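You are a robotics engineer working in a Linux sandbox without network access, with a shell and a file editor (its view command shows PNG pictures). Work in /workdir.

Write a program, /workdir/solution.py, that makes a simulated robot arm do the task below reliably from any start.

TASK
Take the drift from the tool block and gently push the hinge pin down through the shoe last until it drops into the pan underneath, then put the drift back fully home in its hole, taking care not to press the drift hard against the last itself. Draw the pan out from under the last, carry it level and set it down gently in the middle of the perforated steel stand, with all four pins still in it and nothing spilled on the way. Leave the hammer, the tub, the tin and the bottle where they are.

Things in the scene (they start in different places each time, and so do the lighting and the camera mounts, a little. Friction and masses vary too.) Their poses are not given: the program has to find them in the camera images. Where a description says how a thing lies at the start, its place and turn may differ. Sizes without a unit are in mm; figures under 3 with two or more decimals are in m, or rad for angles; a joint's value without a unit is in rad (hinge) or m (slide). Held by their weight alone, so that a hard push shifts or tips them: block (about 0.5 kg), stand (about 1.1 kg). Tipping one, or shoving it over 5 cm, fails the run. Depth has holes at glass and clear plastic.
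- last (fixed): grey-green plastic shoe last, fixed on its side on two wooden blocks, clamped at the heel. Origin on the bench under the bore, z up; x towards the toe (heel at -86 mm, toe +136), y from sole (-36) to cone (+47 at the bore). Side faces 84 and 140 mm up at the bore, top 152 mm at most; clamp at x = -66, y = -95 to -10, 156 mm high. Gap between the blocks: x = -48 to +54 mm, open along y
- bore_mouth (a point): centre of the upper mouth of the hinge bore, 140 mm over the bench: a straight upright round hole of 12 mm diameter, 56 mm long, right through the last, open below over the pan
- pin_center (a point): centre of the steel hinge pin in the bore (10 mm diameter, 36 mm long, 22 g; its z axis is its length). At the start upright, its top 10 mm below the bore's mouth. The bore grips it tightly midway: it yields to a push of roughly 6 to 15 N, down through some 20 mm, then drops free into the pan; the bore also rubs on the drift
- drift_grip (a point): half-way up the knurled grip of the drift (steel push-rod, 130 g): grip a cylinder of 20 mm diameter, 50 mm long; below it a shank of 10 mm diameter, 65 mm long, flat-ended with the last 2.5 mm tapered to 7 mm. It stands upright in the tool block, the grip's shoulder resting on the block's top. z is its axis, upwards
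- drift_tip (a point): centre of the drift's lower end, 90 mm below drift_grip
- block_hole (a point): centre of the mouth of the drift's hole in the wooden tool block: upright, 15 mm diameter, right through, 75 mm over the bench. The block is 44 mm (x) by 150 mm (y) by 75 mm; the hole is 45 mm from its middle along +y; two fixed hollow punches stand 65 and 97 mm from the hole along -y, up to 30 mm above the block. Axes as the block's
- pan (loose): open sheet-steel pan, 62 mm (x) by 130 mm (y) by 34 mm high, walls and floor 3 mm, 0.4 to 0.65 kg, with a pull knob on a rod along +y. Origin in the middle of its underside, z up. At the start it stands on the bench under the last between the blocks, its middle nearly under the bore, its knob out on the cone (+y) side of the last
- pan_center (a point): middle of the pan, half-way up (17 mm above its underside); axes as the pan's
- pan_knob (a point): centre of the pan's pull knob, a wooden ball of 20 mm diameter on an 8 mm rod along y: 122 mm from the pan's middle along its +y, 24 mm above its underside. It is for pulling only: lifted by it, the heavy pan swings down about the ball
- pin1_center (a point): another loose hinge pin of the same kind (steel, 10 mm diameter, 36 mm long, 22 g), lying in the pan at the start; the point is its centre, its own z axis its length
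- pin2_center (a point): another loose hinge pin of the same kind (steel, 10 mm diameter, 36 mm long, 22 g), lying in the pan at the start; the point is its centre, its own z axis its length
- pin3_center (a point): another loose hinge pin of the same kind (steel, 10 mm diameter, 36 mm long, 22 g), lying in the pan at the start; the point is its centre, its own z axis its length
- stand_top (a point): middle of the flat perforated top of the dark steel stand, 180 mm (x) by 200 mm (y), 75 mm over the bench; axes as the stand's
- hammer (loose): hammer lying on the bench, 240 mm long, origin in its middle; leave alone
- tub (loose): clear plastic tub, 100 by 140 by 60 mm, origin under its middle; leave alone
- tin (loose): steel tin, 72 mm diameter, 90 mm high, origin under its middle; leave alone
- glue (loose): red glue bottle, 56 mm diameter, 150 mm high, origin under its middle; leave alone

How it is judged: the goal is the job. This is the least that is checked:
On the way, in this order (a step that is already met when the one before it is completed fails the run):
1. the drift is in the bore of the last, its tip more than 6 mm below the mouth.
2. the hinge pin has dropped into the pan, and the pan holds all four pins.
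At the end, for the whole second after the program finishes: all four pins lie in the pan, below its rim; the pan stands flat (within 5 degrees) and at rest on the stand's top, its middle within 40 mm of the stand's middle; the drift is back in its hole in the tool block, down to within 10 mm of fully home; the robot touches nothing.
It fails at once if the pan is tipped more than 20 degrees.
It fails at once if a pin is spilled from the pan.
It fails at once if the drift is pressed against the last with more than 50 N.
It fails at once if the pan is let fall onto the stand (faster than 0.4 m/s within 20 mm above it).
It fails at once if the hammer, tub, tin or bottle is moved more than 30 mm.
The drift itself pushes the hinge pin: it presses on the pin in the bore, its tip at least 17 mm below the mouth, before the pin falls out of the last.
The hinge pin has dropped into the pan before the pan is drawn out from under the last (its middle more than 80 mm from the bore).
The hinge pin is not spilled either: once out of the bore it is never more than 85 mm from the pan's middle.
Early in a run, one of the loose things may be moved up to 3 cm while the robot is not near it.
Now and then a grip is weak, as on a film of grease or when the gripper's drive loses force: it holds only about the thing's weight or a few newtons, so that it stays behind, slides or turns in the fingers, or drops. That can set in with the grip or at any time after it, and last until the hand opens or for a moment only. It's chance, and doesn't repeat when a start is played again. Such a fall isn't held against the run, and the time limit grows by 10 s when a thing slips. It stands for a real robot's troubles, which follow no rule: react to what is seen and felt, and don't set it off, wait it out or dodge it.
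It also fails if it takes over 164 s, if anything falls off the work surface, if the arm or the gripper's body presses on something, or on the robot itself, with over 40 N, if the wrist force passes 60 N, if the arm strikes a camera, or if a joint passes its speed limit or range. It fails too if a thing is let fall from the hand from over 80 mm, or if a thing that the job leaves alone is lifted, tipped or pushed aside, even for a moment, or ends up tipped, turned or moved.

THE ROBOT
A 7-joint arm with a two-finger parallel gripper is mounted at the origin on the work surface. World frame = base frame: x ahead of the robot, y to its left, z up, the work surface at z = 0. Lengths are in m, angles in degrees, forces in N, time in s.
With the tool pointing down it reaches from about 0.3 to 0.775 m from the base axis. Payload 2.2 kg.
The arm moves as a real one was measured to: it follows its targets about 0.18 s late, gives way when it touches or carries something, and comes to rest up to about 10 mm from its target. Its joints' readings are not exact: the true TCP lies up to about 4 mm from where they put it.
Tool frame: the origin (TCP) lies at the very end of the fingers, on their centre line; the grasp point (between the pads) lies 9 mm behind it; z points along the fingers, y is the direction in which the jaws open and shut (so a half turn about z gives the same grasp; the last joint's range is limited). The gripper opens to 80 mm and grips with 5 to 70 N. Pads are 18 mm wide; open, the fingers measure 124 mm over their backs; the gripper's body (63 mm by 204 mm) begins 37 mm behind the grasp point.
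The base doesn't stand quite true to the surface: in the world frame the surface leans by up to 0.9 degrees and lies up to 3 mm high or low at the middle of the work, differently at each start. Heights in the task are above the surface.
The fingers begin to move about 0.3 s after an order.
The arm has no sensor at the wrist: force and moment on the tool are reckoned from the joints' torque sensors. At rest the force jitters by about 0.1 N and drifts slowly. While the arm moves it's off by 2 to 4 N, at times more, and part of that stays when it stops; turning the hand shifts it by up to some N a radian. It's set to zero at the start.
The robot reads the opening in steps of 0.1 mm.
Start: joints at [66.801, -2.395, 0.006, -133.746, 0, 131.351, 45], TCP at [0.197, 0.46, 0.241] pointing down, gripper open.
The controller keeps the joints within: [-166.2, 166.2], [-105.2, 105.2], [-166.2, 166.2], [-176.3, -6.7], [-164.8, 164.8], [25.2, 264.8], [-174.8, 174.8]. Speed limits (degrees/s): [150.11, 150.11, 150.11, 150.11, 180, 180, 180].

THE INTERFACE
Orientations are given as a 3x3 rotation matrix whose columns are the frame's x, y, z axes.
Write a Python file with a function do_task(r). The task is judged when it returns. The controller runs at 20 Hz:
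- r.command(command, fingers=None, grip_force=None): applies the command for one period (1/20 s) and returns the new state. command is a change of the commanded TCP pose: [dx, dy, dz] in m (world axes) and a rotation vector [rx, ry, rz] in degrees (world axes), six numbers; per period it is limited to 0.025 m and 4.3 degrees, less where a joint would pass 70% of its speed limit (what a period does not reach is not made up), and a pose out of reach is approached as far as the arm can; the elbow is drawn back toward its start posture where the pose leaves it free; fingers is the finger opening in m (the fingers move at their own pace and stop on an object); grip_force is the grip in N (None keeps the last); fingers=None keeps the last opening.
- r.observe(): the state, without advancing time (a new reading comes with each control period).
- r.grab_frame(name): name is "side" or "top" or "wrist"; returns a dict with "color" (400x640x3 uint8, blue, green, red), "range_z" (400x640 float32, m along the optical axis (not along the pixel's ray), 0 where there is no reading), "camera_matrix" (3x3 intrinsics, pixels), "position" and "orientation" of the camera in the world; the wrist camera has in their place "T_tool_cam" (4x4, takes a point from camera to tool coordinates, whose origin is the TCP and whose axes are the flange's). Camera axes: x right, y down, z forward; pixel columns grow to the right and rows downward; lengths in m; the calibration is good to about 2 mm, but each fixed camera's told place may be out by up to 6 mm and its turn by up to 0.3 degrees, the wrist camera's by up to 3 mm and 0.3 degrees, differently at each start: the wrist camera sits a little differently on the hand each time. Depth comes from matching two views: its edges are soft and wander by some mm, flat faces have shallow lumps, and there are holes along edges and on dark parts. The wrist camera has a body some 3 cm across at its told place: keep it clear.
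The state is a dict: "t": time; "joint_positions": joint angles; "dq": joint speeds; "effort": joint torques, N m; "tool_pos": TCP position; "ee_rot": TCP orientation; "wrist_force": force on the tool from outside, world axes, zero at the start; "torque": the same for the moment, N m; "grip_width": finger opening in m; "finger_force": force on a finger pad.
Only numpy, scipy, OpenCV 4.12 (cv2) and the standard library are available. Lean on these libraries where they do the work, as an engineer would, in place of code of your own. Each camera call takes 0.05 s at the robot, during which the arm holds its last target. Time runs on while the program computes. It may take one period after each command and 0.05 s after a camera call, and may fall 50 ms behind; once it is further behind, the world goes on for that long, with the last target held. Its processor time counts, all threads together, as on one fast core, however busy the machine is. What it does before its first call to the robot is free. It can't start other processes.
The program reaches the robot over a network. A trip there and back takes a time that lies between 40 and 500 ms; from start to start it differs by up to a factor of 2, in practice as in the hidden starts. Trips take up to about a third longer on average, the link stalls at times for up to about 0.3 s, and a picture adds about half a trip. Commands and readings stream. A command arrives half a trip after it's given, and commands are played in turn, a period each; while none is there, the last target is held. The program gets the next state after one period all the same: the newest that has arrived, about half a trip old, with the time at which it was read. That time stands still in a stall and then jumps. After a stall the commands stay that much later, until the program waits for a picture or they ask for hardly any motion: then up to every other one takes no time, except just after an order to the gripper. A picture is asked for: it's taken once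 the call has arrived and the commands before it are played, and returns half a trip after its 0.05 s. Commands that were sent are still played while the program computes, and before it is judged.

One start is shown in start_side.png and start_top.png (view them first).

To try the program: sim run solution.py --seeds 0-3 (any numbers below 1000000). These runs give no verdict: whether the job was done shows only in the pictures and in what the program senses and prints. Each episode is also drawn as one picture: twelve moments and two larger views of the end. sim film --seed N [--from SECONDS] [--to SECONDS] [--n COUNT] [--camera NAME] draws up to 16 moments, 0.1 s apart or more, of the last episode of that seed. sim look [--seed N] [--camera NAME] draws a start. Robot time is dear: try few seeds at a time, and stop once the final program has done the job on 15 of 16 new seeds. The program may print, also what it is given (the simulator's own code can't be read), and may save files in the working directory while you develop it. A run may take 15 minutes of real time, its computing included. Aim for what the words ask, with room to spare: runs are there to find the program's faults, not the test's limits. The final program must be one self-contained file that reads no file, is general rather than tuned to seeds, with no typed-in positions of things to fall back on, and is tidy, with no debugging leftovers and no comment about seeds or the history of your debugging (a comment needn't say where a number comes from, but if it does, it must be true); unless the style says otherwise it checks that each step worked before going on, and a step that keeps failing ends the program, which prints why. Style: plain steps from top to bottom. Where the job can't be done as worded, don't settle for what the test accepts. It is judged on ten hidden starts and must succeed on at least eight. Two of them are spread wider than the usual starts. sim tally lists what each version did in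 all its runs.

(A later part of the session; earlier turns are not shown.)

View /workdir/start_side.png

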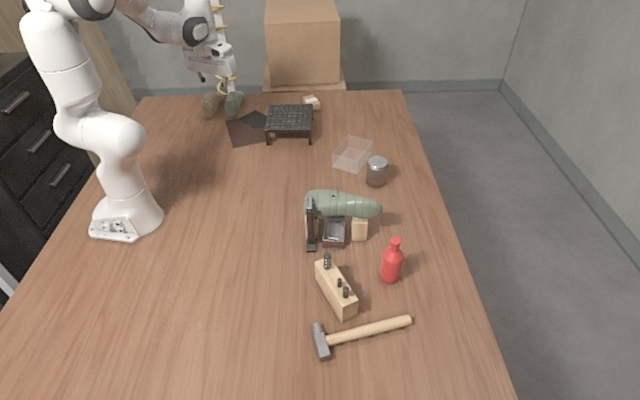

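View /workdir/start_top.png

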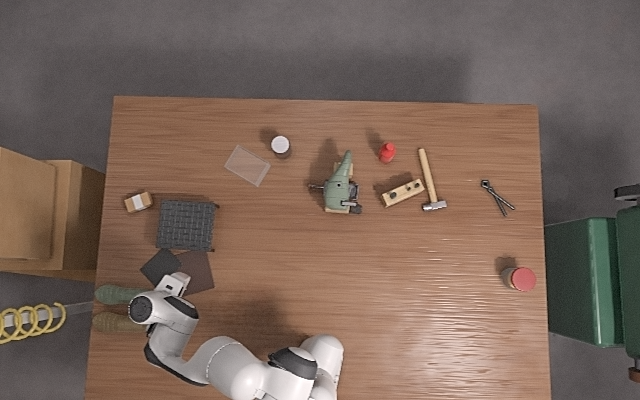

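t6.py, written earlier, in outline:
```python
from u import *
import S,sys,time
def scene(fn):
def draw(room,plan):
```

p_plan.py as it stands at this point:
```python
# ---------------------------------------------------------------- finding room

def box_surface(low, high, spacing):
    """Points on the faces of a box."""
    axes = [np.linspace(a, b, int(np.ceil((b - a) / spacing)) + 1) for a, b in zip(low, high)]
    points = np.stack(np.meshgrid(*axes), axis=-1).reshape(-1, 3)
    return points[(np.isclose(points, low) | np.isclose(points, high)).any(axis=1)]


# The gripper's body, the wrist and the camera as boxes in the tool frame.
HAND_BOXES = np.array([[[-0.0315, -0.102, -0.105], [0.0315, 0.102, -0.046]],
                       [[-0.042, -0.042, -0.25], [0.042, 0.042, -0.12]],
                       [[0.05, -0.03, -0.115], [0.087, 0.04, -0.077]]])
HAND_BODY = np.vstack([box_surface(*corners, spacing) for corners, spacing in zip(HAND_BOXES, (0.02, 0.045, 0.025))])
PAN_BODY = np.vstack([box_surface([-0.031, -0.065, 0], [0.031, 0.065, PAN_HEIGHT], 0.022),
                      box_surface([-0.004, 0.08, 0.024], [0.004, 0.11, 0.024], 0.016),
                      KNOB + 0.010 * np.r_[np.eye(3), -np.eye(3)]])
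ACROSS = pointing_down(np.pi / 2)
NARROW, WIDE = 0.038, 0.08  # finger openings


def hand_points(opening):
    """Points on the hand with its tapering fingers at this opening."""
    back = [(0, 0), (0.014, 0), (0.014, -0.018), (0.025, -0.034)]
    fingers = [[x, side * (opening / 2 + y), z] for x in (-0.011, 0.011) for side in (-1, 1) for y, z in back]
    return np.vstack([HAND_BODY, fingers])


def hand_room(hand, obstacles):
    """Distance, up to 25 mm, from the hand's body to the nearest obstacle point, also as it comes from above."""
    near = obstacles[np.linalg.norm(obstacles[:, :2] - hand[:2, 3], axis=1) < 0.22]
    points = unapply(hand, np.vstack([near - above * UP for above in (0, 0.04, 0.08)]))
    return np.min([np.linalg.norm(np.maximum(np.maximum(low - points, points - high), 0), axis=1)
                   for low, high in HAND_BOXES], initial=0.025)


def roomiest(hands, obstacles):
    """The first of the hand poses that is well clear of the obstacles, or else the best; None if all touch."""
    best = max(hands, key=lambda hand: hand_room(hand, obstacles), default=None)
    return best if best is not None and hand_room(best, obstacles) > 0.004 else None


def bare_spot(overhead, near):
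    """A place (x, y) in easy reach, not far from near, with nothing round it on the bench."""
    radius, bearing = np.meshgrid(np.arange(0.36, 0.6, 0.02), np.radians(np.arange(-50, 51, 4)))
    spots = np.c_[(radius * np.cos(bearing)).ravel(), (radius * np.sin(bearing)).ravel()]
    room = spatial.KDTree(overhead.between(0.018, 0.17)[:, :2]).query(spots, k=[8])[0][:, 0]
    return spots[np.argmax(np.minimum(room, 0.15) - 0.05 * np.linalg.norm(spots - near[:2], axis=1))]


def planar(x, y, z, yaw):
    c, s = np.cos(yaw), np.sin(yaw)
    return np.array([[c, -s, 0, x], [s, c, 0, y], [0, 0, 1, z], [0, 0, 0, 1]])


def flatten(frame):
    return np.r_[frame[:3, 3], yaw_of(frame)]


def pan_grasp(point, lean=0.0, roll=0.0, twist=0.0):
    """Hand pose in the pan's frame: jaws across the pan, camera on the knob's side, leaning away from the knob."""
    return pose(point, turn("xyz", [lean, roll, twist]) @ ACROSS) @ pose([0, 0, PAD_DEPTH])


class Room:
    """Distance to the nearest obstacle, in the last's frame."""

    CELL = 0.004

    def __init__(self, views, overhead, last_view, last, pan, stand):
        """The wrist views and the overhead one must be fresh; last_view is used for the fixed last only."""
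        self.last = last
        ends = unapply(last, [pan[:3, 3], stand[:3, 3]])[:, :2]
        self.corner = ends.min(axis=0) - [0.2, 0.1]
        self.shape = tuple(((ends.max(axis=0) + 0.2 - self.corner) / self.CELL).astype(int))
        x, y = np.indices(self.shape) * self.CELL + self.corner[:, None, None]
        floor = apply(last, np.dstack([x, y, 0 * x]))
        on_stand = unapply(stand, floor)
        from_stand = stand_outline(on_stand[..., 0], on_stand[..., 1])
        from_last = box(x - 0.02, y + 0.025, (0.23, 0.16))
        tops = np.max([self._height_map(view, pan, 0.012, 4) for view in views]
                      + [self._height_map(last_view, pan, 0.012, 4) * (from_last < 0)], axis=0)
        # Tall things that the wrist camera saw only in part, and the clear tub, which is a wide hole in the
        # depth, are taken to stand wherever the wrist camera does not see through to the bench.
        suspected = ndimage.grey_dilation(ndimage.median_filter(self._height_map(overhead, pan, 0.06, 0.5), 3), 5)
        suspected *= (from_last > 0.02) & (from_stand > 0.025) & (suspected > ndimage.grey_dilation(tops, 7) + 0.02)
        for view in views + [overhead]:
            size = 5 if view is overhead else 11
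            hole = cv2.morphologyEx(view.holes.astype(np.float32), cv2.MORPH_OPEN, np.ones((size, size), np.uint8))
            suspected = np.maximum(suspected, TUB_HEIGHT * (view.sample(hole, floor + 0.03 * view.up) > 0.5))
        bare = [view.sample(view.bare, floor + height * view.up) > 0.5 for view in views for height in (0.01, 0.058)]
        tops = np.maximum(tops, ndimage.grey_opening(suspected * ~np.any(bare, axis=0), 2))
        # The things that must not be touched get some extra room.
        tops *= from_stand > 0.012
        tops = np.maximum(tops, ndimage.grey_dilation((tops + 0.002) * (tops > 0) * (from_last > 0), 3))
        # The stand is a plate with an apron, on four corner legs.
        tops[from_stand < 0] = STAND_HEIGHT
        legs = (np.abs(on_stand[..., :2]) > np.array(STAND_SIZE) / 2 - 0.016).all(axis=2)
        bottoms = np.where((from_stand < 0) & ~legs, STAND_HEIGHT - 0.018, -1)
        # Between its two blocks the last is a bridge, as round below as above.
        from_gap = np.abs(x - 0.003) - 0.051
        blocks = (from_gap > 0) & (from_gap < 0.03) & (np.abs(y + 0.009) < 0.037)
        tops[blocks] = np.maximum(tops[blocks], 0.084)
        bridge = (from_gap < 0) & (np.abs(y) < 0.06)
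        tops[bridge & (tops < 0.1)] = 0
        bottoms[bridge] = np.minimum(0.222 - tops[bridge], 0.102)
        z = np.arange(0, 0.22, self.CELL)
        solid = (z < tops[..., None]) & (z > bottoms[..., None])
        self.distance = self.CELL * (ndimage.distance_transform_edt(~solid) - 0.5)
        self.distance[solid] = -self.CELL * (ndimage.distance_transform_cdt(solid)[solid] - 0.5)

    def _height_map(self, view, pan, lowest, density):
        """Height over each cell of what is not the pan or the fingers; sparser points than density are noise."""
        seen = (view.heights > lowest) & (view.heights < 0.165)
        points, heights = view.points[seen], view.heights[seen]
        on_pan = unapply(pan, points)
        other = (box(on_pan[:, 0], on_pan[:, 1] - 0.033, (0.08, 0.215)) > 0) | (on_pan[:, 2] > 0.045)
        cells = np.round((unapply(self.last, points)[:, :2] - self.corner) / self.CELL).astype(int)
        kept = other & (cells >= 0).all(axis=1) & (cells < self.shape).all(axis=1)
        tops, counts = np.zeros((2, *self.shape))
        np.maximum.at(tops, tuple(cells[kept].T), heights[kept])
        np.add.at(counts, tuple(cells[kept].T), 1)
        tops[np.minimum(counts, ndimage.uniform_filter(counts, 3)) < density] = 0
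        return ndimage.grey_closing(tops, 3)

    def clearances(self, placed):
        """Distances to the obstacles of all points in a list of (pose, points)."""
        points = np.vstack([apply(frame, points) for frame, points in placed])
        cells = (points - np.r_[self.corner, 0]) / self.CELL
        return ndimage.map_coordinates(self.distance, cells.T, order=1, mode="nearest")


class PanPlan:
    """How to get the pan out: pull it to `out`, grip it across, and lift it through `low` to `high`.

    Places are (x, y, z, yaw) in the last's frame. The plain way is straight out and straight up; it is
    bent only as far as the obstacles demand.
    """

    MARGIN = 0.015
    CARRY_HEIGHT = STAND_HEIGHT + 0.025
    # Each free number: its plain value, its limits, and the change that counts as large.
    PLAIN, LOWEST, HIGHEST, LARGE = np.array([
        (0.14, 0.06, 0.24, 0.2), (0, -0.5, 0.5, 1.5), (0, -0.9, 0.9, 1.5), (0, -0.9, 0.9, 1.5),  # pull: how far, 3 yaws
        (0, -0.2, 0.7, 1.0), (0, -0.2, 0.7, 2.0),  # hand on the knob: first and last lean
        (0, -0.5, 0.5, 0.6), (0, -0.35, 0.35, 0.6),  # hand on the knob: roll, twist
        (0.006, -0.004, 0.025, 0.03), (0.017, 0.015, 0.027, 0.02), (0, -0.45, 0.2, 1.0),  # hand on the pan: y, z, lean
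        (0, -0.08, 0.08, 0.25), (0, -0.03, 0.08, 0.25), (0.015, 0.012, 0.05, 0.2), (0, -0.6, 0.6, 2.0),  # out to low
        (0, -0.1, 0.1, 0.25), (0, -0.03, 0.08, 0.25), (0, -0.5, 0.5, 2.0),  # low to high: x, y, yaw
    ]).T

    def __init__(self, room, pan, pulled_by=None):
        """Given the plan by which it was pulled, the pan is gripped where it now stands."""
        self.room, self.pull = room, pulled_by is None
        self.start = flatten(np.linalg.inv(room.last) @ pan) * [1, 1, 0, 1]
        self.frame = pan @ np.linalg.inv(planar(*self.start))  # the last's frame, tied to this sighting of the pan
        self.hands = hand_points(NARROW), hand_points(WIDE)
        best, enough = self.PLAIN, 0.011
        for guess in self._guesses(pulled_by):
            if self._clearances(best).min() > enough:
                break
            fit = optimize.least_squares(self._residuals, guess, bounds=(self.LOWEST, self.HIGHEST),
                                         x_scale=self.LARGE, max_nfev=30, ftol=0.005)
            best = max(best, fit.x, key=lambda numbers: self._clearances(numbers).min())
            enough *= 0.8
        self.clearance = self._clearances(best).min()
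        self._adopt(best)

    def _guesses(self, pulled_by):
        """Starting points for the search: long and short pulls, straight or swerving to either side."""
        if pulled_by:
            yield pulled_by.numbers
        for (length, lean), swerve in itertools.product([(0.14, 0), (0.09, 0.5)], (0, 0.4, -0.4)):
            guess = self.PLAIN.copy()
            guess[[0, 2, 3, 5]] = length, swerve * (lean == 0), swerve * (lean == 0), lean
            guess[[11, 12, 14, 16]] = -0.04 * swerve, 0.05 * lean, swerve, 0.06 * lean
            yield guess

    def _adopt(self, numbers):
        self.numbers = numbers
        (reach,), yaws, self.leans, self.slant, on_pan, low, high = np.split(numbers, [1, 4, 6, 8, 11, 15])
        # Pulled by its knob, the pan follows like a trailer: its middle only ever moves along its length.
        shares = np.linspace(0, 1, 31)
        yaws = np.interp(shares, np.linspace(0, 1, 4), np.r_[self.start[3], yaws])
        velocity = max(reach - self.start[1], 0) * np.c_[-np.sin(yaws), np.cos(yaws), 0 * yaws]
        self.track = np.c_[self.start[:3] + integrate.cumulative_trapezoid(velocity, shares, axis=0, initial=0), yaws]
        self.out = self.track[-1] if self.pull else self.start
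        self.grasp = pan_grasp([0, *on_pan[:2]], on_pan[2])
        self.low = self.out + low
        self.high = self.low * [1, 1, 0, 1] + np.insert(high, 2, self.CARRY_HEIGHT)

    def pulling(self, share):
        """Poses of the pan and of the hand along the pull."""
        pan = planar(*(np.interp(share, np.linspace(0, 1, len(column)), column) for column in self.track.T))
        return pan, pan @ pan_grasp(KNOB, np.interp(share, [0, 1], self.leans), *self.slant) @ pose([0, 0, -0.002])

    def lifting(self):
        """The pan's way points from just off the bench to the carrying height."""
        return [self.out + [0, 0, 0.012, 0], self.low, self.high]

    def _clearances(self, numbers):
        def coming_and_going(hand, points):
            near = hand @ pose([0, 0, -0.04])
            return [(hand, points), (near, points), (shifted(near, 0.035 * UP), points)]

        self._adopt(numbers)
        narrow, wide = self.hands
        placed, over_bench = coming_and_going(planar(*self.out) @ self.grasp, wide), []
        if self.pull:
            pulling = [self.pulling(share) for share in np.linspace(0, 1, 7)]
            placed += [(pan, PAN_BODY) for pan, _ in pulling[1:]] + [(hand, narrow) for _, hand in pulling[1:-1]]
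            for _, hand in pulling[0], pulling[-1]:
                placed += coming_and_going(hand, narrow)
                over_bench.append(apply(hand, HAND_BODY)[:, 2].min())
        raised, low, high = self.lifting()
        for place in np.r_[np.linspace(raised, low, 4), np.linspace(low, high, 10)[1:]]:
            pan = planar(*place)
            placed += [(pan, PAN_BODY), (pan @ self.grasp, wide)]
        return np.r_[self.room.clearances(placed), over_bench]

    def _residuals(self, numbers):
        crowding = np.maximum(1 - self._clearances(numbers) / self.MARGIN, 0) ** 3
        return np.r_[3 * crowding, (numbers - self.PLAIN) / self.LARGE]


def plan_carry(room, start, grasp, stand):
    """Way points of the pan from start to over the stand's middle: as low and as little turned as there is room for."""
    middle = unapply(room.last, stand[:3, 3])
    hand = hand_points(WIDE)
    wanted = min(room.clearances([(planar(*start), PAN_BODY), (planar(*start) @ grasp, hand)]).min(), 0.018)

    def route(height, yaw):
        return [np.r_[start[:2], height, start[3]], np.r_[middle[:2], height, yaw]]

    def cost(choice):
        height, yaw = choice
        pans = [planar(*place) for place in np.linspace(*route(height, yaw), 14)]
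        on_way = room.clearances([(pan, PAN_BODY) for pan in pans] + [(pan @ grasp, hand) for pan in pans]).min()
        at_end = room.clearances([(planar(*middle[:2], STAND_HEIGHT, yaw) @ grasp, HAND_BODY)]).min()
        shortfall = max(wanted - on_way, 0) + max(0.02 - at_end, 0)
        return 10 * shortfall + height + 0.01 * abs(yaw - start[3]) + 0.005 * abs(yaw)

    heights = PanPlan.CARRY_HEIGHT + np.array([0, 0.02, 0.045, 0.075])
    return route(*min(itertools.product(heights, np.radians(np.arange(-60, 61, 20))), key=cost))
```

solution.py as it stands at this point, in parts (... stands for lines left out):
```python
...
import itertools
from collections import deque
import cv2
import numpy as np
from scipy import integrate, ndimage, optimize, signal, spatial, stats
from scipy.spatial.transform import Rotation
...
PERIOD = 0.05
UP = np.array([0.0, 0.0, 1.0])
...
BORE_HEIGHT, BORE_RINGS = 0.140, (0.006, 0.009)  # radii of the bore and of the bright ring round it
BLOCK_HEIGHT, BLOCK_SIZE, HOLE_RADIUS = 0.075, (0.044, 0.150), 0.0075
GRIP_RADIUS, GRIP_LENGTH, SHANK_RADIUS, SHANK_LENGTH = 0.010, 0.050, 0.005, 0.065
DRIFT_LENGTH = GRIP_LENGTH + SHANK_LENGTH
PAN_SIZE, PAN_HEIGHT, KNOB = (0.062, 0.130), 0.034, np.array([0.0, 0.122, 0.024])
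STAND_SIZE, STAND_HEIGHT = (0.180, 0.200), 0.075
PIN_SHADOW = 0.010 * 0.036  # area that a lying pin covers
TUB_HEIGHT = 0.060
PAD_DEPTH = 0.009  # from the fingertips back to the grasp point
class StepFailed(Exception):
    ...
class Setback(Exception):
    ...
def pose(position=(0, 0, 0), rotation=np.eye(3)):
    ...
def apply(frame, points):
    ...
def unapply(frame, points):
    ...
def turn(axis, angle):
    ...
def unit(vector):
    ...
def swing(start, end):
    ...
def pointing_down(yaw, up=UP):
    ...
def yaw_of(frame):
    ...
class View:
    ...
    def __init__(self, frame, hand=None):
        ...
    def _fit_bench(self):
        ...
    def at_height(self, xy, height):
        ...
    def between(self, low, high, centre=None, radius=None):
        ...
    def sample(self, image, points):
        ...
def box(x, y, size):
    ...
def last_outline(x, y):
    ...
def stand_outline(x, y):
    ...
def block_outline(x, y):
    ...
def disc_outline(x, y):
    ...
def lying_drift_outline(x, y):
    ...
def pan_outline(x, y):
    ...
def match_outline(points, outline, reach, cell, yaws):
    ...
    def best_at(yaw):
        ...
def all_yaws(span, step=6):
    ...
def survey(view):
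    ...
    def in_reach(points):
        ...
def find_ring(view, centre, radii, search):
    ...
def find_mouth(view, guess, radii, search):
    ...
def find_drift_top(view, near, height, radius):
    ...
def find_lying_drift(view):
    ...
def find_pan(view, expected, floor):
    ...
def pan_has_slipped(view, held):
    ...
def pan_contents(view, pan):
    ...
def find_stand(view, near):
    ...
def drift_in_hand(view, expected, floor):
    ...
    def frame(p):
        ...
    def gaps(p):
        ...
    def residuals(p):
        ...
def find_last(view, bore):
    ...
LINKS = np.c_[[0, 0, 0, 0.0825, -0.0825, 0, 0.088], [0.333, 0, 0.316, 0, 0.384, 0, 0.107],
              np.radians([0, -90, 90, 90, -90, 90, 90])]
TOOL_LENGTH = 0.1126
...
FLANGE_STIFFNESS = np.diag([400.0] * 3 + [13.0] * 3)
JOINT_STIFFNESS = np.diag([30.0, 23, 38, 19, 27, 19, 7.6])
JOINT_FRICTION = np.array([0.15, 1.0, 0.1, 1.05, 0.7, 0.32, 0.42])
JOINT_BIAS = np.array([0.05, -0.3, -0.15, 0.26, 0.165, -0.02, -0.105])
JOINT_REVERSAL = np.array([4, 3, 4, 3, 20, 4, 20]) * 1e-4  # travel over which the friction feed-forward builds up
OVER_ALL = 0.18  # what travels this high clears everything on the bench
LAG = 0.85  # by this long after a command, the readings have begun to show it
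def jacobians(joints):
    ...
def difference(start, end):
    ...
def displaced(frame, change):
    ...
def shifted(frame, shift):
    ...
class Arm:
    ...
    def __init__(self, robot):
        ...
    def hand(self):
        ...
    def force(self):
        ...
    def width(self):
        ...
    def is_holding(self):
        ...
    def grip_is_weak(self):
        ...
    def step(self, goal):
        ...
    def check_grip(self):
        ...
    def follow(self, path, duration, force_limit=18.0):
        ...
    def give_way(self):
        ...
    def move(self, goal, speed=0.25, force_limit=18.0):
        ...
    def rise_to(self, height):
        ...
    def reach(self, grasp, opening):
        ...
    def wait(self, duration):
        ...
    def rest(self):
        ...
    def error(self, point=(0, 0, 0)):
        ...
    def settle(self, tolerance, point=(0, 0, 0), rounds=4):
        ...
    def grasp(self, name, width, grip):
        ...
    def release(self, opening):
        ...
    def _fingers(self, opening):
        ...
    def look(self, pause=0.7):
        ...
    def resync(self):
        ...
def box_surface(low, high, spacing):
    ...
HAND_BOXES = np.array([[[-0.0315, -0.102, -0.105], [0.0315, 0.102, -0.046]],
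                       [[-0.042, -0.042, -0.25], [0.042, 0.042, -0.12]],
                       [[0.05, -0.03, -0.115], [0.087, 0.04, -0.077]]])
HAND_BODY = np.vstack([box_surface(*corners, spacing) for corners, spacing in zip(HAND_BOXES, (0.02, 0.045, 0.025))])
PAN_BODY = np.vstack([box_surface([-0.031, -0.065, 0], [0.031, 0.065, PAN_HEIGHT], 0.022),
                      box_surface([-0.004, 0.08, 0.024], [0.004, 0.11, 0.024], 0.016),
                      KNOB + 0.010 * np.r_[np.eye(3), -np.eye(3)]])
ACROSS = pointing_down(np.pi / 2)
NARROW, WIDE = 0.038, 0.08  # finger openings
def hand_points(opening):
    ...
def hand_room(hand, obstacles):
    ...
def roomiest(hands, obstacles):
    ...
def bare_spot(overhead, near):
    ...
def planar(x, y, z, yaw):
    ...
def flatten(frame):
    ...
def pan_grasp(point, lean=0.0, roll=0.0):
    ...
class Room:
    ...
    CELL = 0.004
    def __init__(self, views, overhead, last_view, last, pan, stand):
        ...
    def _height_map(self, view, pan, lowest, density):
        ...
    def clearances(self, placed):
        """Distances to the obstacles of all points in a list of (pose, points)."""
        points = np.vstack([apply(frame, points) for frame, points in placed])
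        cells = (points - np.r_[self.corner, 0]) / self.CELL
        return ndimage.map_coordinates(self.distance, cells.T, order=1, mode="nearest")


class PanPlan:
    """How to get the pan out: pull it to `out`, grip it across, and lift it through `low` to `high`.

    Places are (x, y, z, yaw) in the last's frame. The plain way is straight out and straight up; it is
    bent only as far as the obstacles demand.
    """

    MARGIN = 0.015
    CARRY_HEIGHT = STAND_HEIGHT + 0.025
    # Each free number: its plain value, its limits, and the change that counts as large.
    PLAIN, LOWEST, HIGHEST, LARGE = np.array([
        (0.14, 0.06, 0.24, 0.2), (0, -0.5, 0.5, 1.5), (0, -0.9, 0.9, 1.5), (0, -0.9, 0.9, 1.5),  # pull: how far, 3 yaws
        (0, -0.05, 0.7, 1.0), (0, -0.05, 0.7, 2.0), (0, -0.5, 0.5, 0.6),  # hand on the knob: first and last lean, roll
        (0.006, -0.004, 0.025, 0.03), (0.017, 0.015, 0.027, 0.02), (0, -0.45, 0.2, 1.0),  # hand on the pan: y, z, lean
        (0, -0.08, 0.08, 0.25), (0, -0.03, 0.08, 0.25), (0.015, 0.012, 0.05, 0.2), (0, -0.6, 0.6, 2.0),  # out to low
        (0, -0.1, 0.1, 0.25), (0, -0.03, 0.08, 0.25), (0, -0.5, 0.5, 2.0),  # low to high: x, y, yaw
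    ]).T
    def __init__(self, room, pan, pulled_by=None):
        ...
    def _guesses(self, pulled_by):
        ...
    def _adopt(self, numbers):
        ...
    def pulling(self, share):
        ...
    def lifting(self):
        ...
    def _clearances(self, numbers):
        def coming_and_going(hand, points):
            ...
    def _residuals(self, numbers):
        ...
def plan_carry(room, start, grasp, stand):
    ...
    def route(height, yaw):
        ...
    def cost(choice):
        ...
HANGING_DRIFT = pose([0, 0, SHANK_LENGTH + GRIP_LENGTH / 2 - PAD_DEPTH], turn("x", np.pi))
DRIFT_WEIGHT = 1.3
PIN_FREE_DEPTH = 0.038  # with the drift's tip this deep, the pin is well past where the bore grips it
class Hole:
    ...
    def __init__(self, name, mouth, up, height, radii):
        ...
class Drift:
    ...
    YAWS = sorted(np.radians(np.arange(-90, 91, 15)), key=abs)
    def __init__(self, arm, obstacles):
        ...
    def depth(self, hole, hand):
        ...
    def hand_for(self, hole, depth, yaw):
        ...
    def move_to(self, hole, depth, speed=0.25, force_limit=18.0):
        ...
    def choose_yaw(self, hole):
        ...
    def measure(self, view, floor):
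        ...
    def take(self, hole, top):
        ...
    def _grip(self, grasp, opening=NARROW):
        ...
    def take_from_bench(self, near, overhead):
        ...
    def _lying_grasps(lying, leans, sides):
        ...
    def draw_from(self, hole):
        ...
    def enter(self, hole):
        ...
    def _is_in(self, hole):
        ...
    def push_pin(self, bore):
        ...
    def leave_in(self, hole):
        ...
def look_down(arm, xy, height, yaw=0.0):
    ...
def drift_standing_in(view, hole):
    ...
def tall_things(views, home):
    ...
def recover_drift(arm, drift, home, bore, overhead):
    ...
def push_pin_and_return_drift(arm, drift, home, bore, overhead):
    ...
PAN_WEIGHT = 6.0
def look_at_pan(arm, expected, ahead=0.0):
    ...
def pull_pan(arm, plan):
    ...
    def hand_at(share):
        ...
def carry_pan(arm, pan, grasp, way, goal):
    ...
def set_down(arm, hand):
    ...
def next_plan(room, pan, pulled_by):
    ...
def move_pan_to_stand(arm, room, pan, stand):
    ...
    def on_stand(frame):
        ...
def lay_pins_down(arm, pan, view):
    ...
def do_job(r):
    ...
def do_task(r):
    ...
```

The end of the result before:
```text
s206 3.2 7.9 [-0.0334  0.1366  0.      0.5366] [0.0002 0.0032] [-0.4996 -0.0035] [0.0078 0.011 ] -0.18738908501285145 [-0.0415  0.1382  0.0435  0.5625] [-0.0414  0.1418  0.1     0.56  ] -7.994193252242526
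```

```bash
cd /workdir && cat > t10.py <<'E'
from t6 import *
from scipy import optimize
room,pan,stand,pv=scene('d/s206.pkl')
P=S.PanPlan(room,pan)
for roll in (-.35,):
  for tw in (-.3,0,.3):
    for lean in (0,.4):
      for sw in (0,.5):
        g=P.PLAIN.copy(); g[[2,3]]=sw; g[4:6]=lean; g[6:8]=roll,tw
        f=optimize.least_squares(P._residuals,g,bounds=(P.LOWEST,P.HIGHEST),x_scale=P.LARGE,max_nfev=30,ftol=.005)
        print(tw,lean,sw,round(P._clearances(f.x).min()*1e3,1),round(f.cost,2),f.x[:11].round(2))
E
python3 t10.py
```

```text
-0.3 0 0 7.1 0.94 [ 0.16  0.22  0.42  0.38  0.18 -0.03 -0.47 -0.35  0.01  0.02 -0.19]
-0.3 0 0.5 7.0 0.87 [ 0.14  0.19  0.23  0.66  0.15  0.01 -0.48 -0.33  0.01  0.02 -0.05]
-0.3 0.4 0 7.7 0.58 [ 0.14  0.19  0.27  0.61  0.    0.   -0.5  -0.03  0.01  0.02 -0.05]
-0.3 0.4 0.5 6.9 0.87 [ 0.14  0.19  0.24  0.66  0.15  0.02 -0.48 -0.33  0.01  0.02 -0.05]
0 0 0 7.0 0.87 [ 0.14  0.19  0.24  0.66  0.15  0.02 -0.48 -0.33  0.01  0.02 -0.05]
0 0 0.5 7.8 0.58 [ 0.15  0.2   0.37  0.56 -0.01 -0.   -0.5   0.    0.01  0.02 -0.04]
0 0.4 0 7.1 0.94 [ 0.16  0.21  0.43  0.38  0.17 -0.03 -0.47 -0.35  0.01  0.02 -0.19]
0 0.4 0.5 7.5 0.69 [ 0.14  0.18  0.27  0.62  0.08  0.01 -0.49 -0.16  0.01  0.02 -0.05]
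0.3 0 0 7.7 0.64 [ 0.13  0.18  0.19  0.67  0.01  0.   -0.5  -0.04  0.01  0.02 -0.26]
0.3 0 0.5 7.8 0.58 [ 0.15  0.2   0.37  0.56 -0.01  0.   -0.5   0.    0.01  0.02 -0.04]
0.3 0.4 0 7.8 0.58 [ 0.14  0.19  0.28  0.58 -0.01  0.   -0.5   0.    0.01  0.02 -0.14]
0.3 0.4 0.5 7.9 0.57 [ 0.15  0.2   0.36  0.57 -0.    0.   -0.5  -0.    0.01  0.02 -0.04]
```

```bash
cd /workdir && L="s18 s28 s27 s22 s3 s100 s101 s102 s103 s104 s105 s13 s16 s33 s206"
sed -i 's/plan.slant/plan.roll/' t6.py; sed -i 's/s.slant/round(s.roll,2)/' wrap.py
cp p_plan.bak p_plan.py; cat p_head.py p_see.py p_arm.py p_plan.py p_main.py > S.py; for s in $L; do python3 t6.py $s 2>&1 | tail -1| cut -c1-90; done; echo
python3 - <<'E'
s=open('p_plan.py').read()
def rep(a,b):
    global s
    assert s.count(a)==1,a
    s=s.replace(a,b)
rep('''        suspected = ndimage.grey_dilation(self._height_map(overhead, pan, 0.06, 0.5), 5) * (from_last > 0.02)
        suspected *= from_stand > 0.025
''','''        suspected = ndimage.grey_dilation(ndimage.median_filter(self._height_map(overhead, pan, 0.06, 0.5), 3), 5)
        suspected *= (from_last > 0.02) & (from_stand > 0.025) & (suspected > ndimage.grey_dilation(tops, 7) + 0.02)
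''')
rep('(0, -0.3, 0.3, 0.6),  # hand on the knob','(0, -0.5, 0.5, 0.6),  # hand on the knob')
open('p_plan.py','w').write(s)
E
cat p_head.py p_see.py p_arm.py p_plan.py p_main.py > S.py; for s in $L; do python3 t6.py $s 2>&1 | tail -1| cut -c1-90; done
```

```text
s18 3.8 5.2 [-0.0459  0.1552  0.      0.7541] [0.1911 0.325 ] -0.2999999999999846 [0.0065 
s28 3.8 10.1 [-0.0089  0.0718  0.      0.2831] [-0.      0.0887] 0.09053767014176534 [0.02
s27 0.7 11.5 [0.0056 0.1259 0.     0.0452] [0.0006 0.1112] -0.10906961482635125 [0.006 0.0
s22 0.0 16.4 [0.0026 0.1399 0.     0.    ] [0. 0.] 0.0 [0.006 0.008] -2.719262146893782e-3
s3 1.4 10.4 [-0.0001  0.0903  0.     -0.0288] [0.     0.4603] 0.006846375561150828 [0.0057
s100 0.4 12.8 [ 0.0078  0.1357  0.     -0.0179] [0.     0.0304] 0.0004329330628854455 [0.0
s101 2.1 9.7 [-0.0471  0.1882  0.      0.4557] [-0.0477  0.    ] -0.21249577807830555 [0.0
s102 0.0 17.9 [0.0024 0.14   0.     0.    ] [0. 0.] 0.0 [0.006 0.008] -2.719262146893782e-
s103 0.0 11.7 [0.0094 0.14   0.     0.    ] [0. 0.] 0.0 [0.006 0.008] -2.719262146893782e-
s104 0.0 18.5 [-0.0002  0.14    0.      0.    ] [0. 0.] 0.0 [0.006 0.008] -2.7192621468937
s105 4.0 5.1 [-0.0585  0.1849  0.      0.583 ] [ 0.1412 -0.0001] -0.2999999999997451 [0.00
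s13 0.7 12.0 [-0.0127  0.1346  0.      0.1417] [0.0008 0.015 ] -0.010871443164168897 [0.00
s16 0.0 17.7 [0.0022 0.14   0.     0.    ] [0. 0.] 0.0 [0.006 0.008] -2.719262146893782e-3
s33 2.4 11.0 [-0.0095  0.096   0.      0.234 ] [0.0251 0.248 ] -0.02793806393974347 [0.007
s206 6.7 -9.9 [-0.0605  0.113   0.      0.757 ] [-0.05 -0.05] -0.29999999999999993 [-0.000

s18 3.7 6.1 [-0.0437  0.1541  0.      0.7627] [0.1892 0.2194] -0.4219590987587778 [0.007 0
s28 1.7 10.9 [ 0.0033  0.0898  0.     -0.0318] [0.0004 0.5198] 0.13197141004632917 [0.0057
s27 0.8 11.5 [0.0057 0.126  0.     0.0412] [0.0005 0.1198] -0.1081505504960295 [0.006 0.00
s22 0.0 16.4 [0.0026 0.1399 0.     0.    ] [0. 0.] 0.0 [0.006 0.008] -2.719262146893782e-3
s3 1.3 11.0 [-0.0004  0.0892  0.     -0.0385] [-0.     0.449] 0.007485025703138374 [0.0058
s100 0.3 12.9 [ 0.0078  0.136   0.     -0.017 ] [0.     0.0334] 0.00021789163779843088 [0.
s101 1.6 9.7 [-0.0471  0.1883  0.      0.4556] [-0.0486  0.    ] -0.21244605099729572 [0.0
s102 0.0 17.9 [0.0024 0.14   0.     0.    ] [0. 0.] 0.0 [0.006 0.008] -2.719262146893782e-
s103 0.0 11.7 [0.0094 0.14   0.     0.    ] [0. 0.] 0.0 [0.006 0.008] -2.719262146893782e-
s104 0.0 18.5 [-0.0002  0.14    0.      0.    ] [0. 0.] 0.0 [0.006 0.008] -2.7192621468937
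s105 2.9 6.0 [-0.0475  0.1934  0.      0.5993] [0.1241 0.    ] -0.4408001047230923 [0.0064
s13 0.7 12.3 [-0.0127  0.1342  0.      0.144 ] [0.0009 0.0158] -0.010963292820654932 [0.00
s16 0.0 17.7 [0.0022 0.14   0.     0.    ] [0. 0.] 0.0 [0.006 0.008] -2.719262146893782e-3
s33 3.1 12.3 [-0.0012  0.104   0.     -0.0036] [0.     0.2087] -0.0005803075200597336 [0.0
s206 2.7 7.9 [-0.0369  0.139   0.      0.5555] [-0.0043 -0.0073] -0.4989430478143183 [0.00
```

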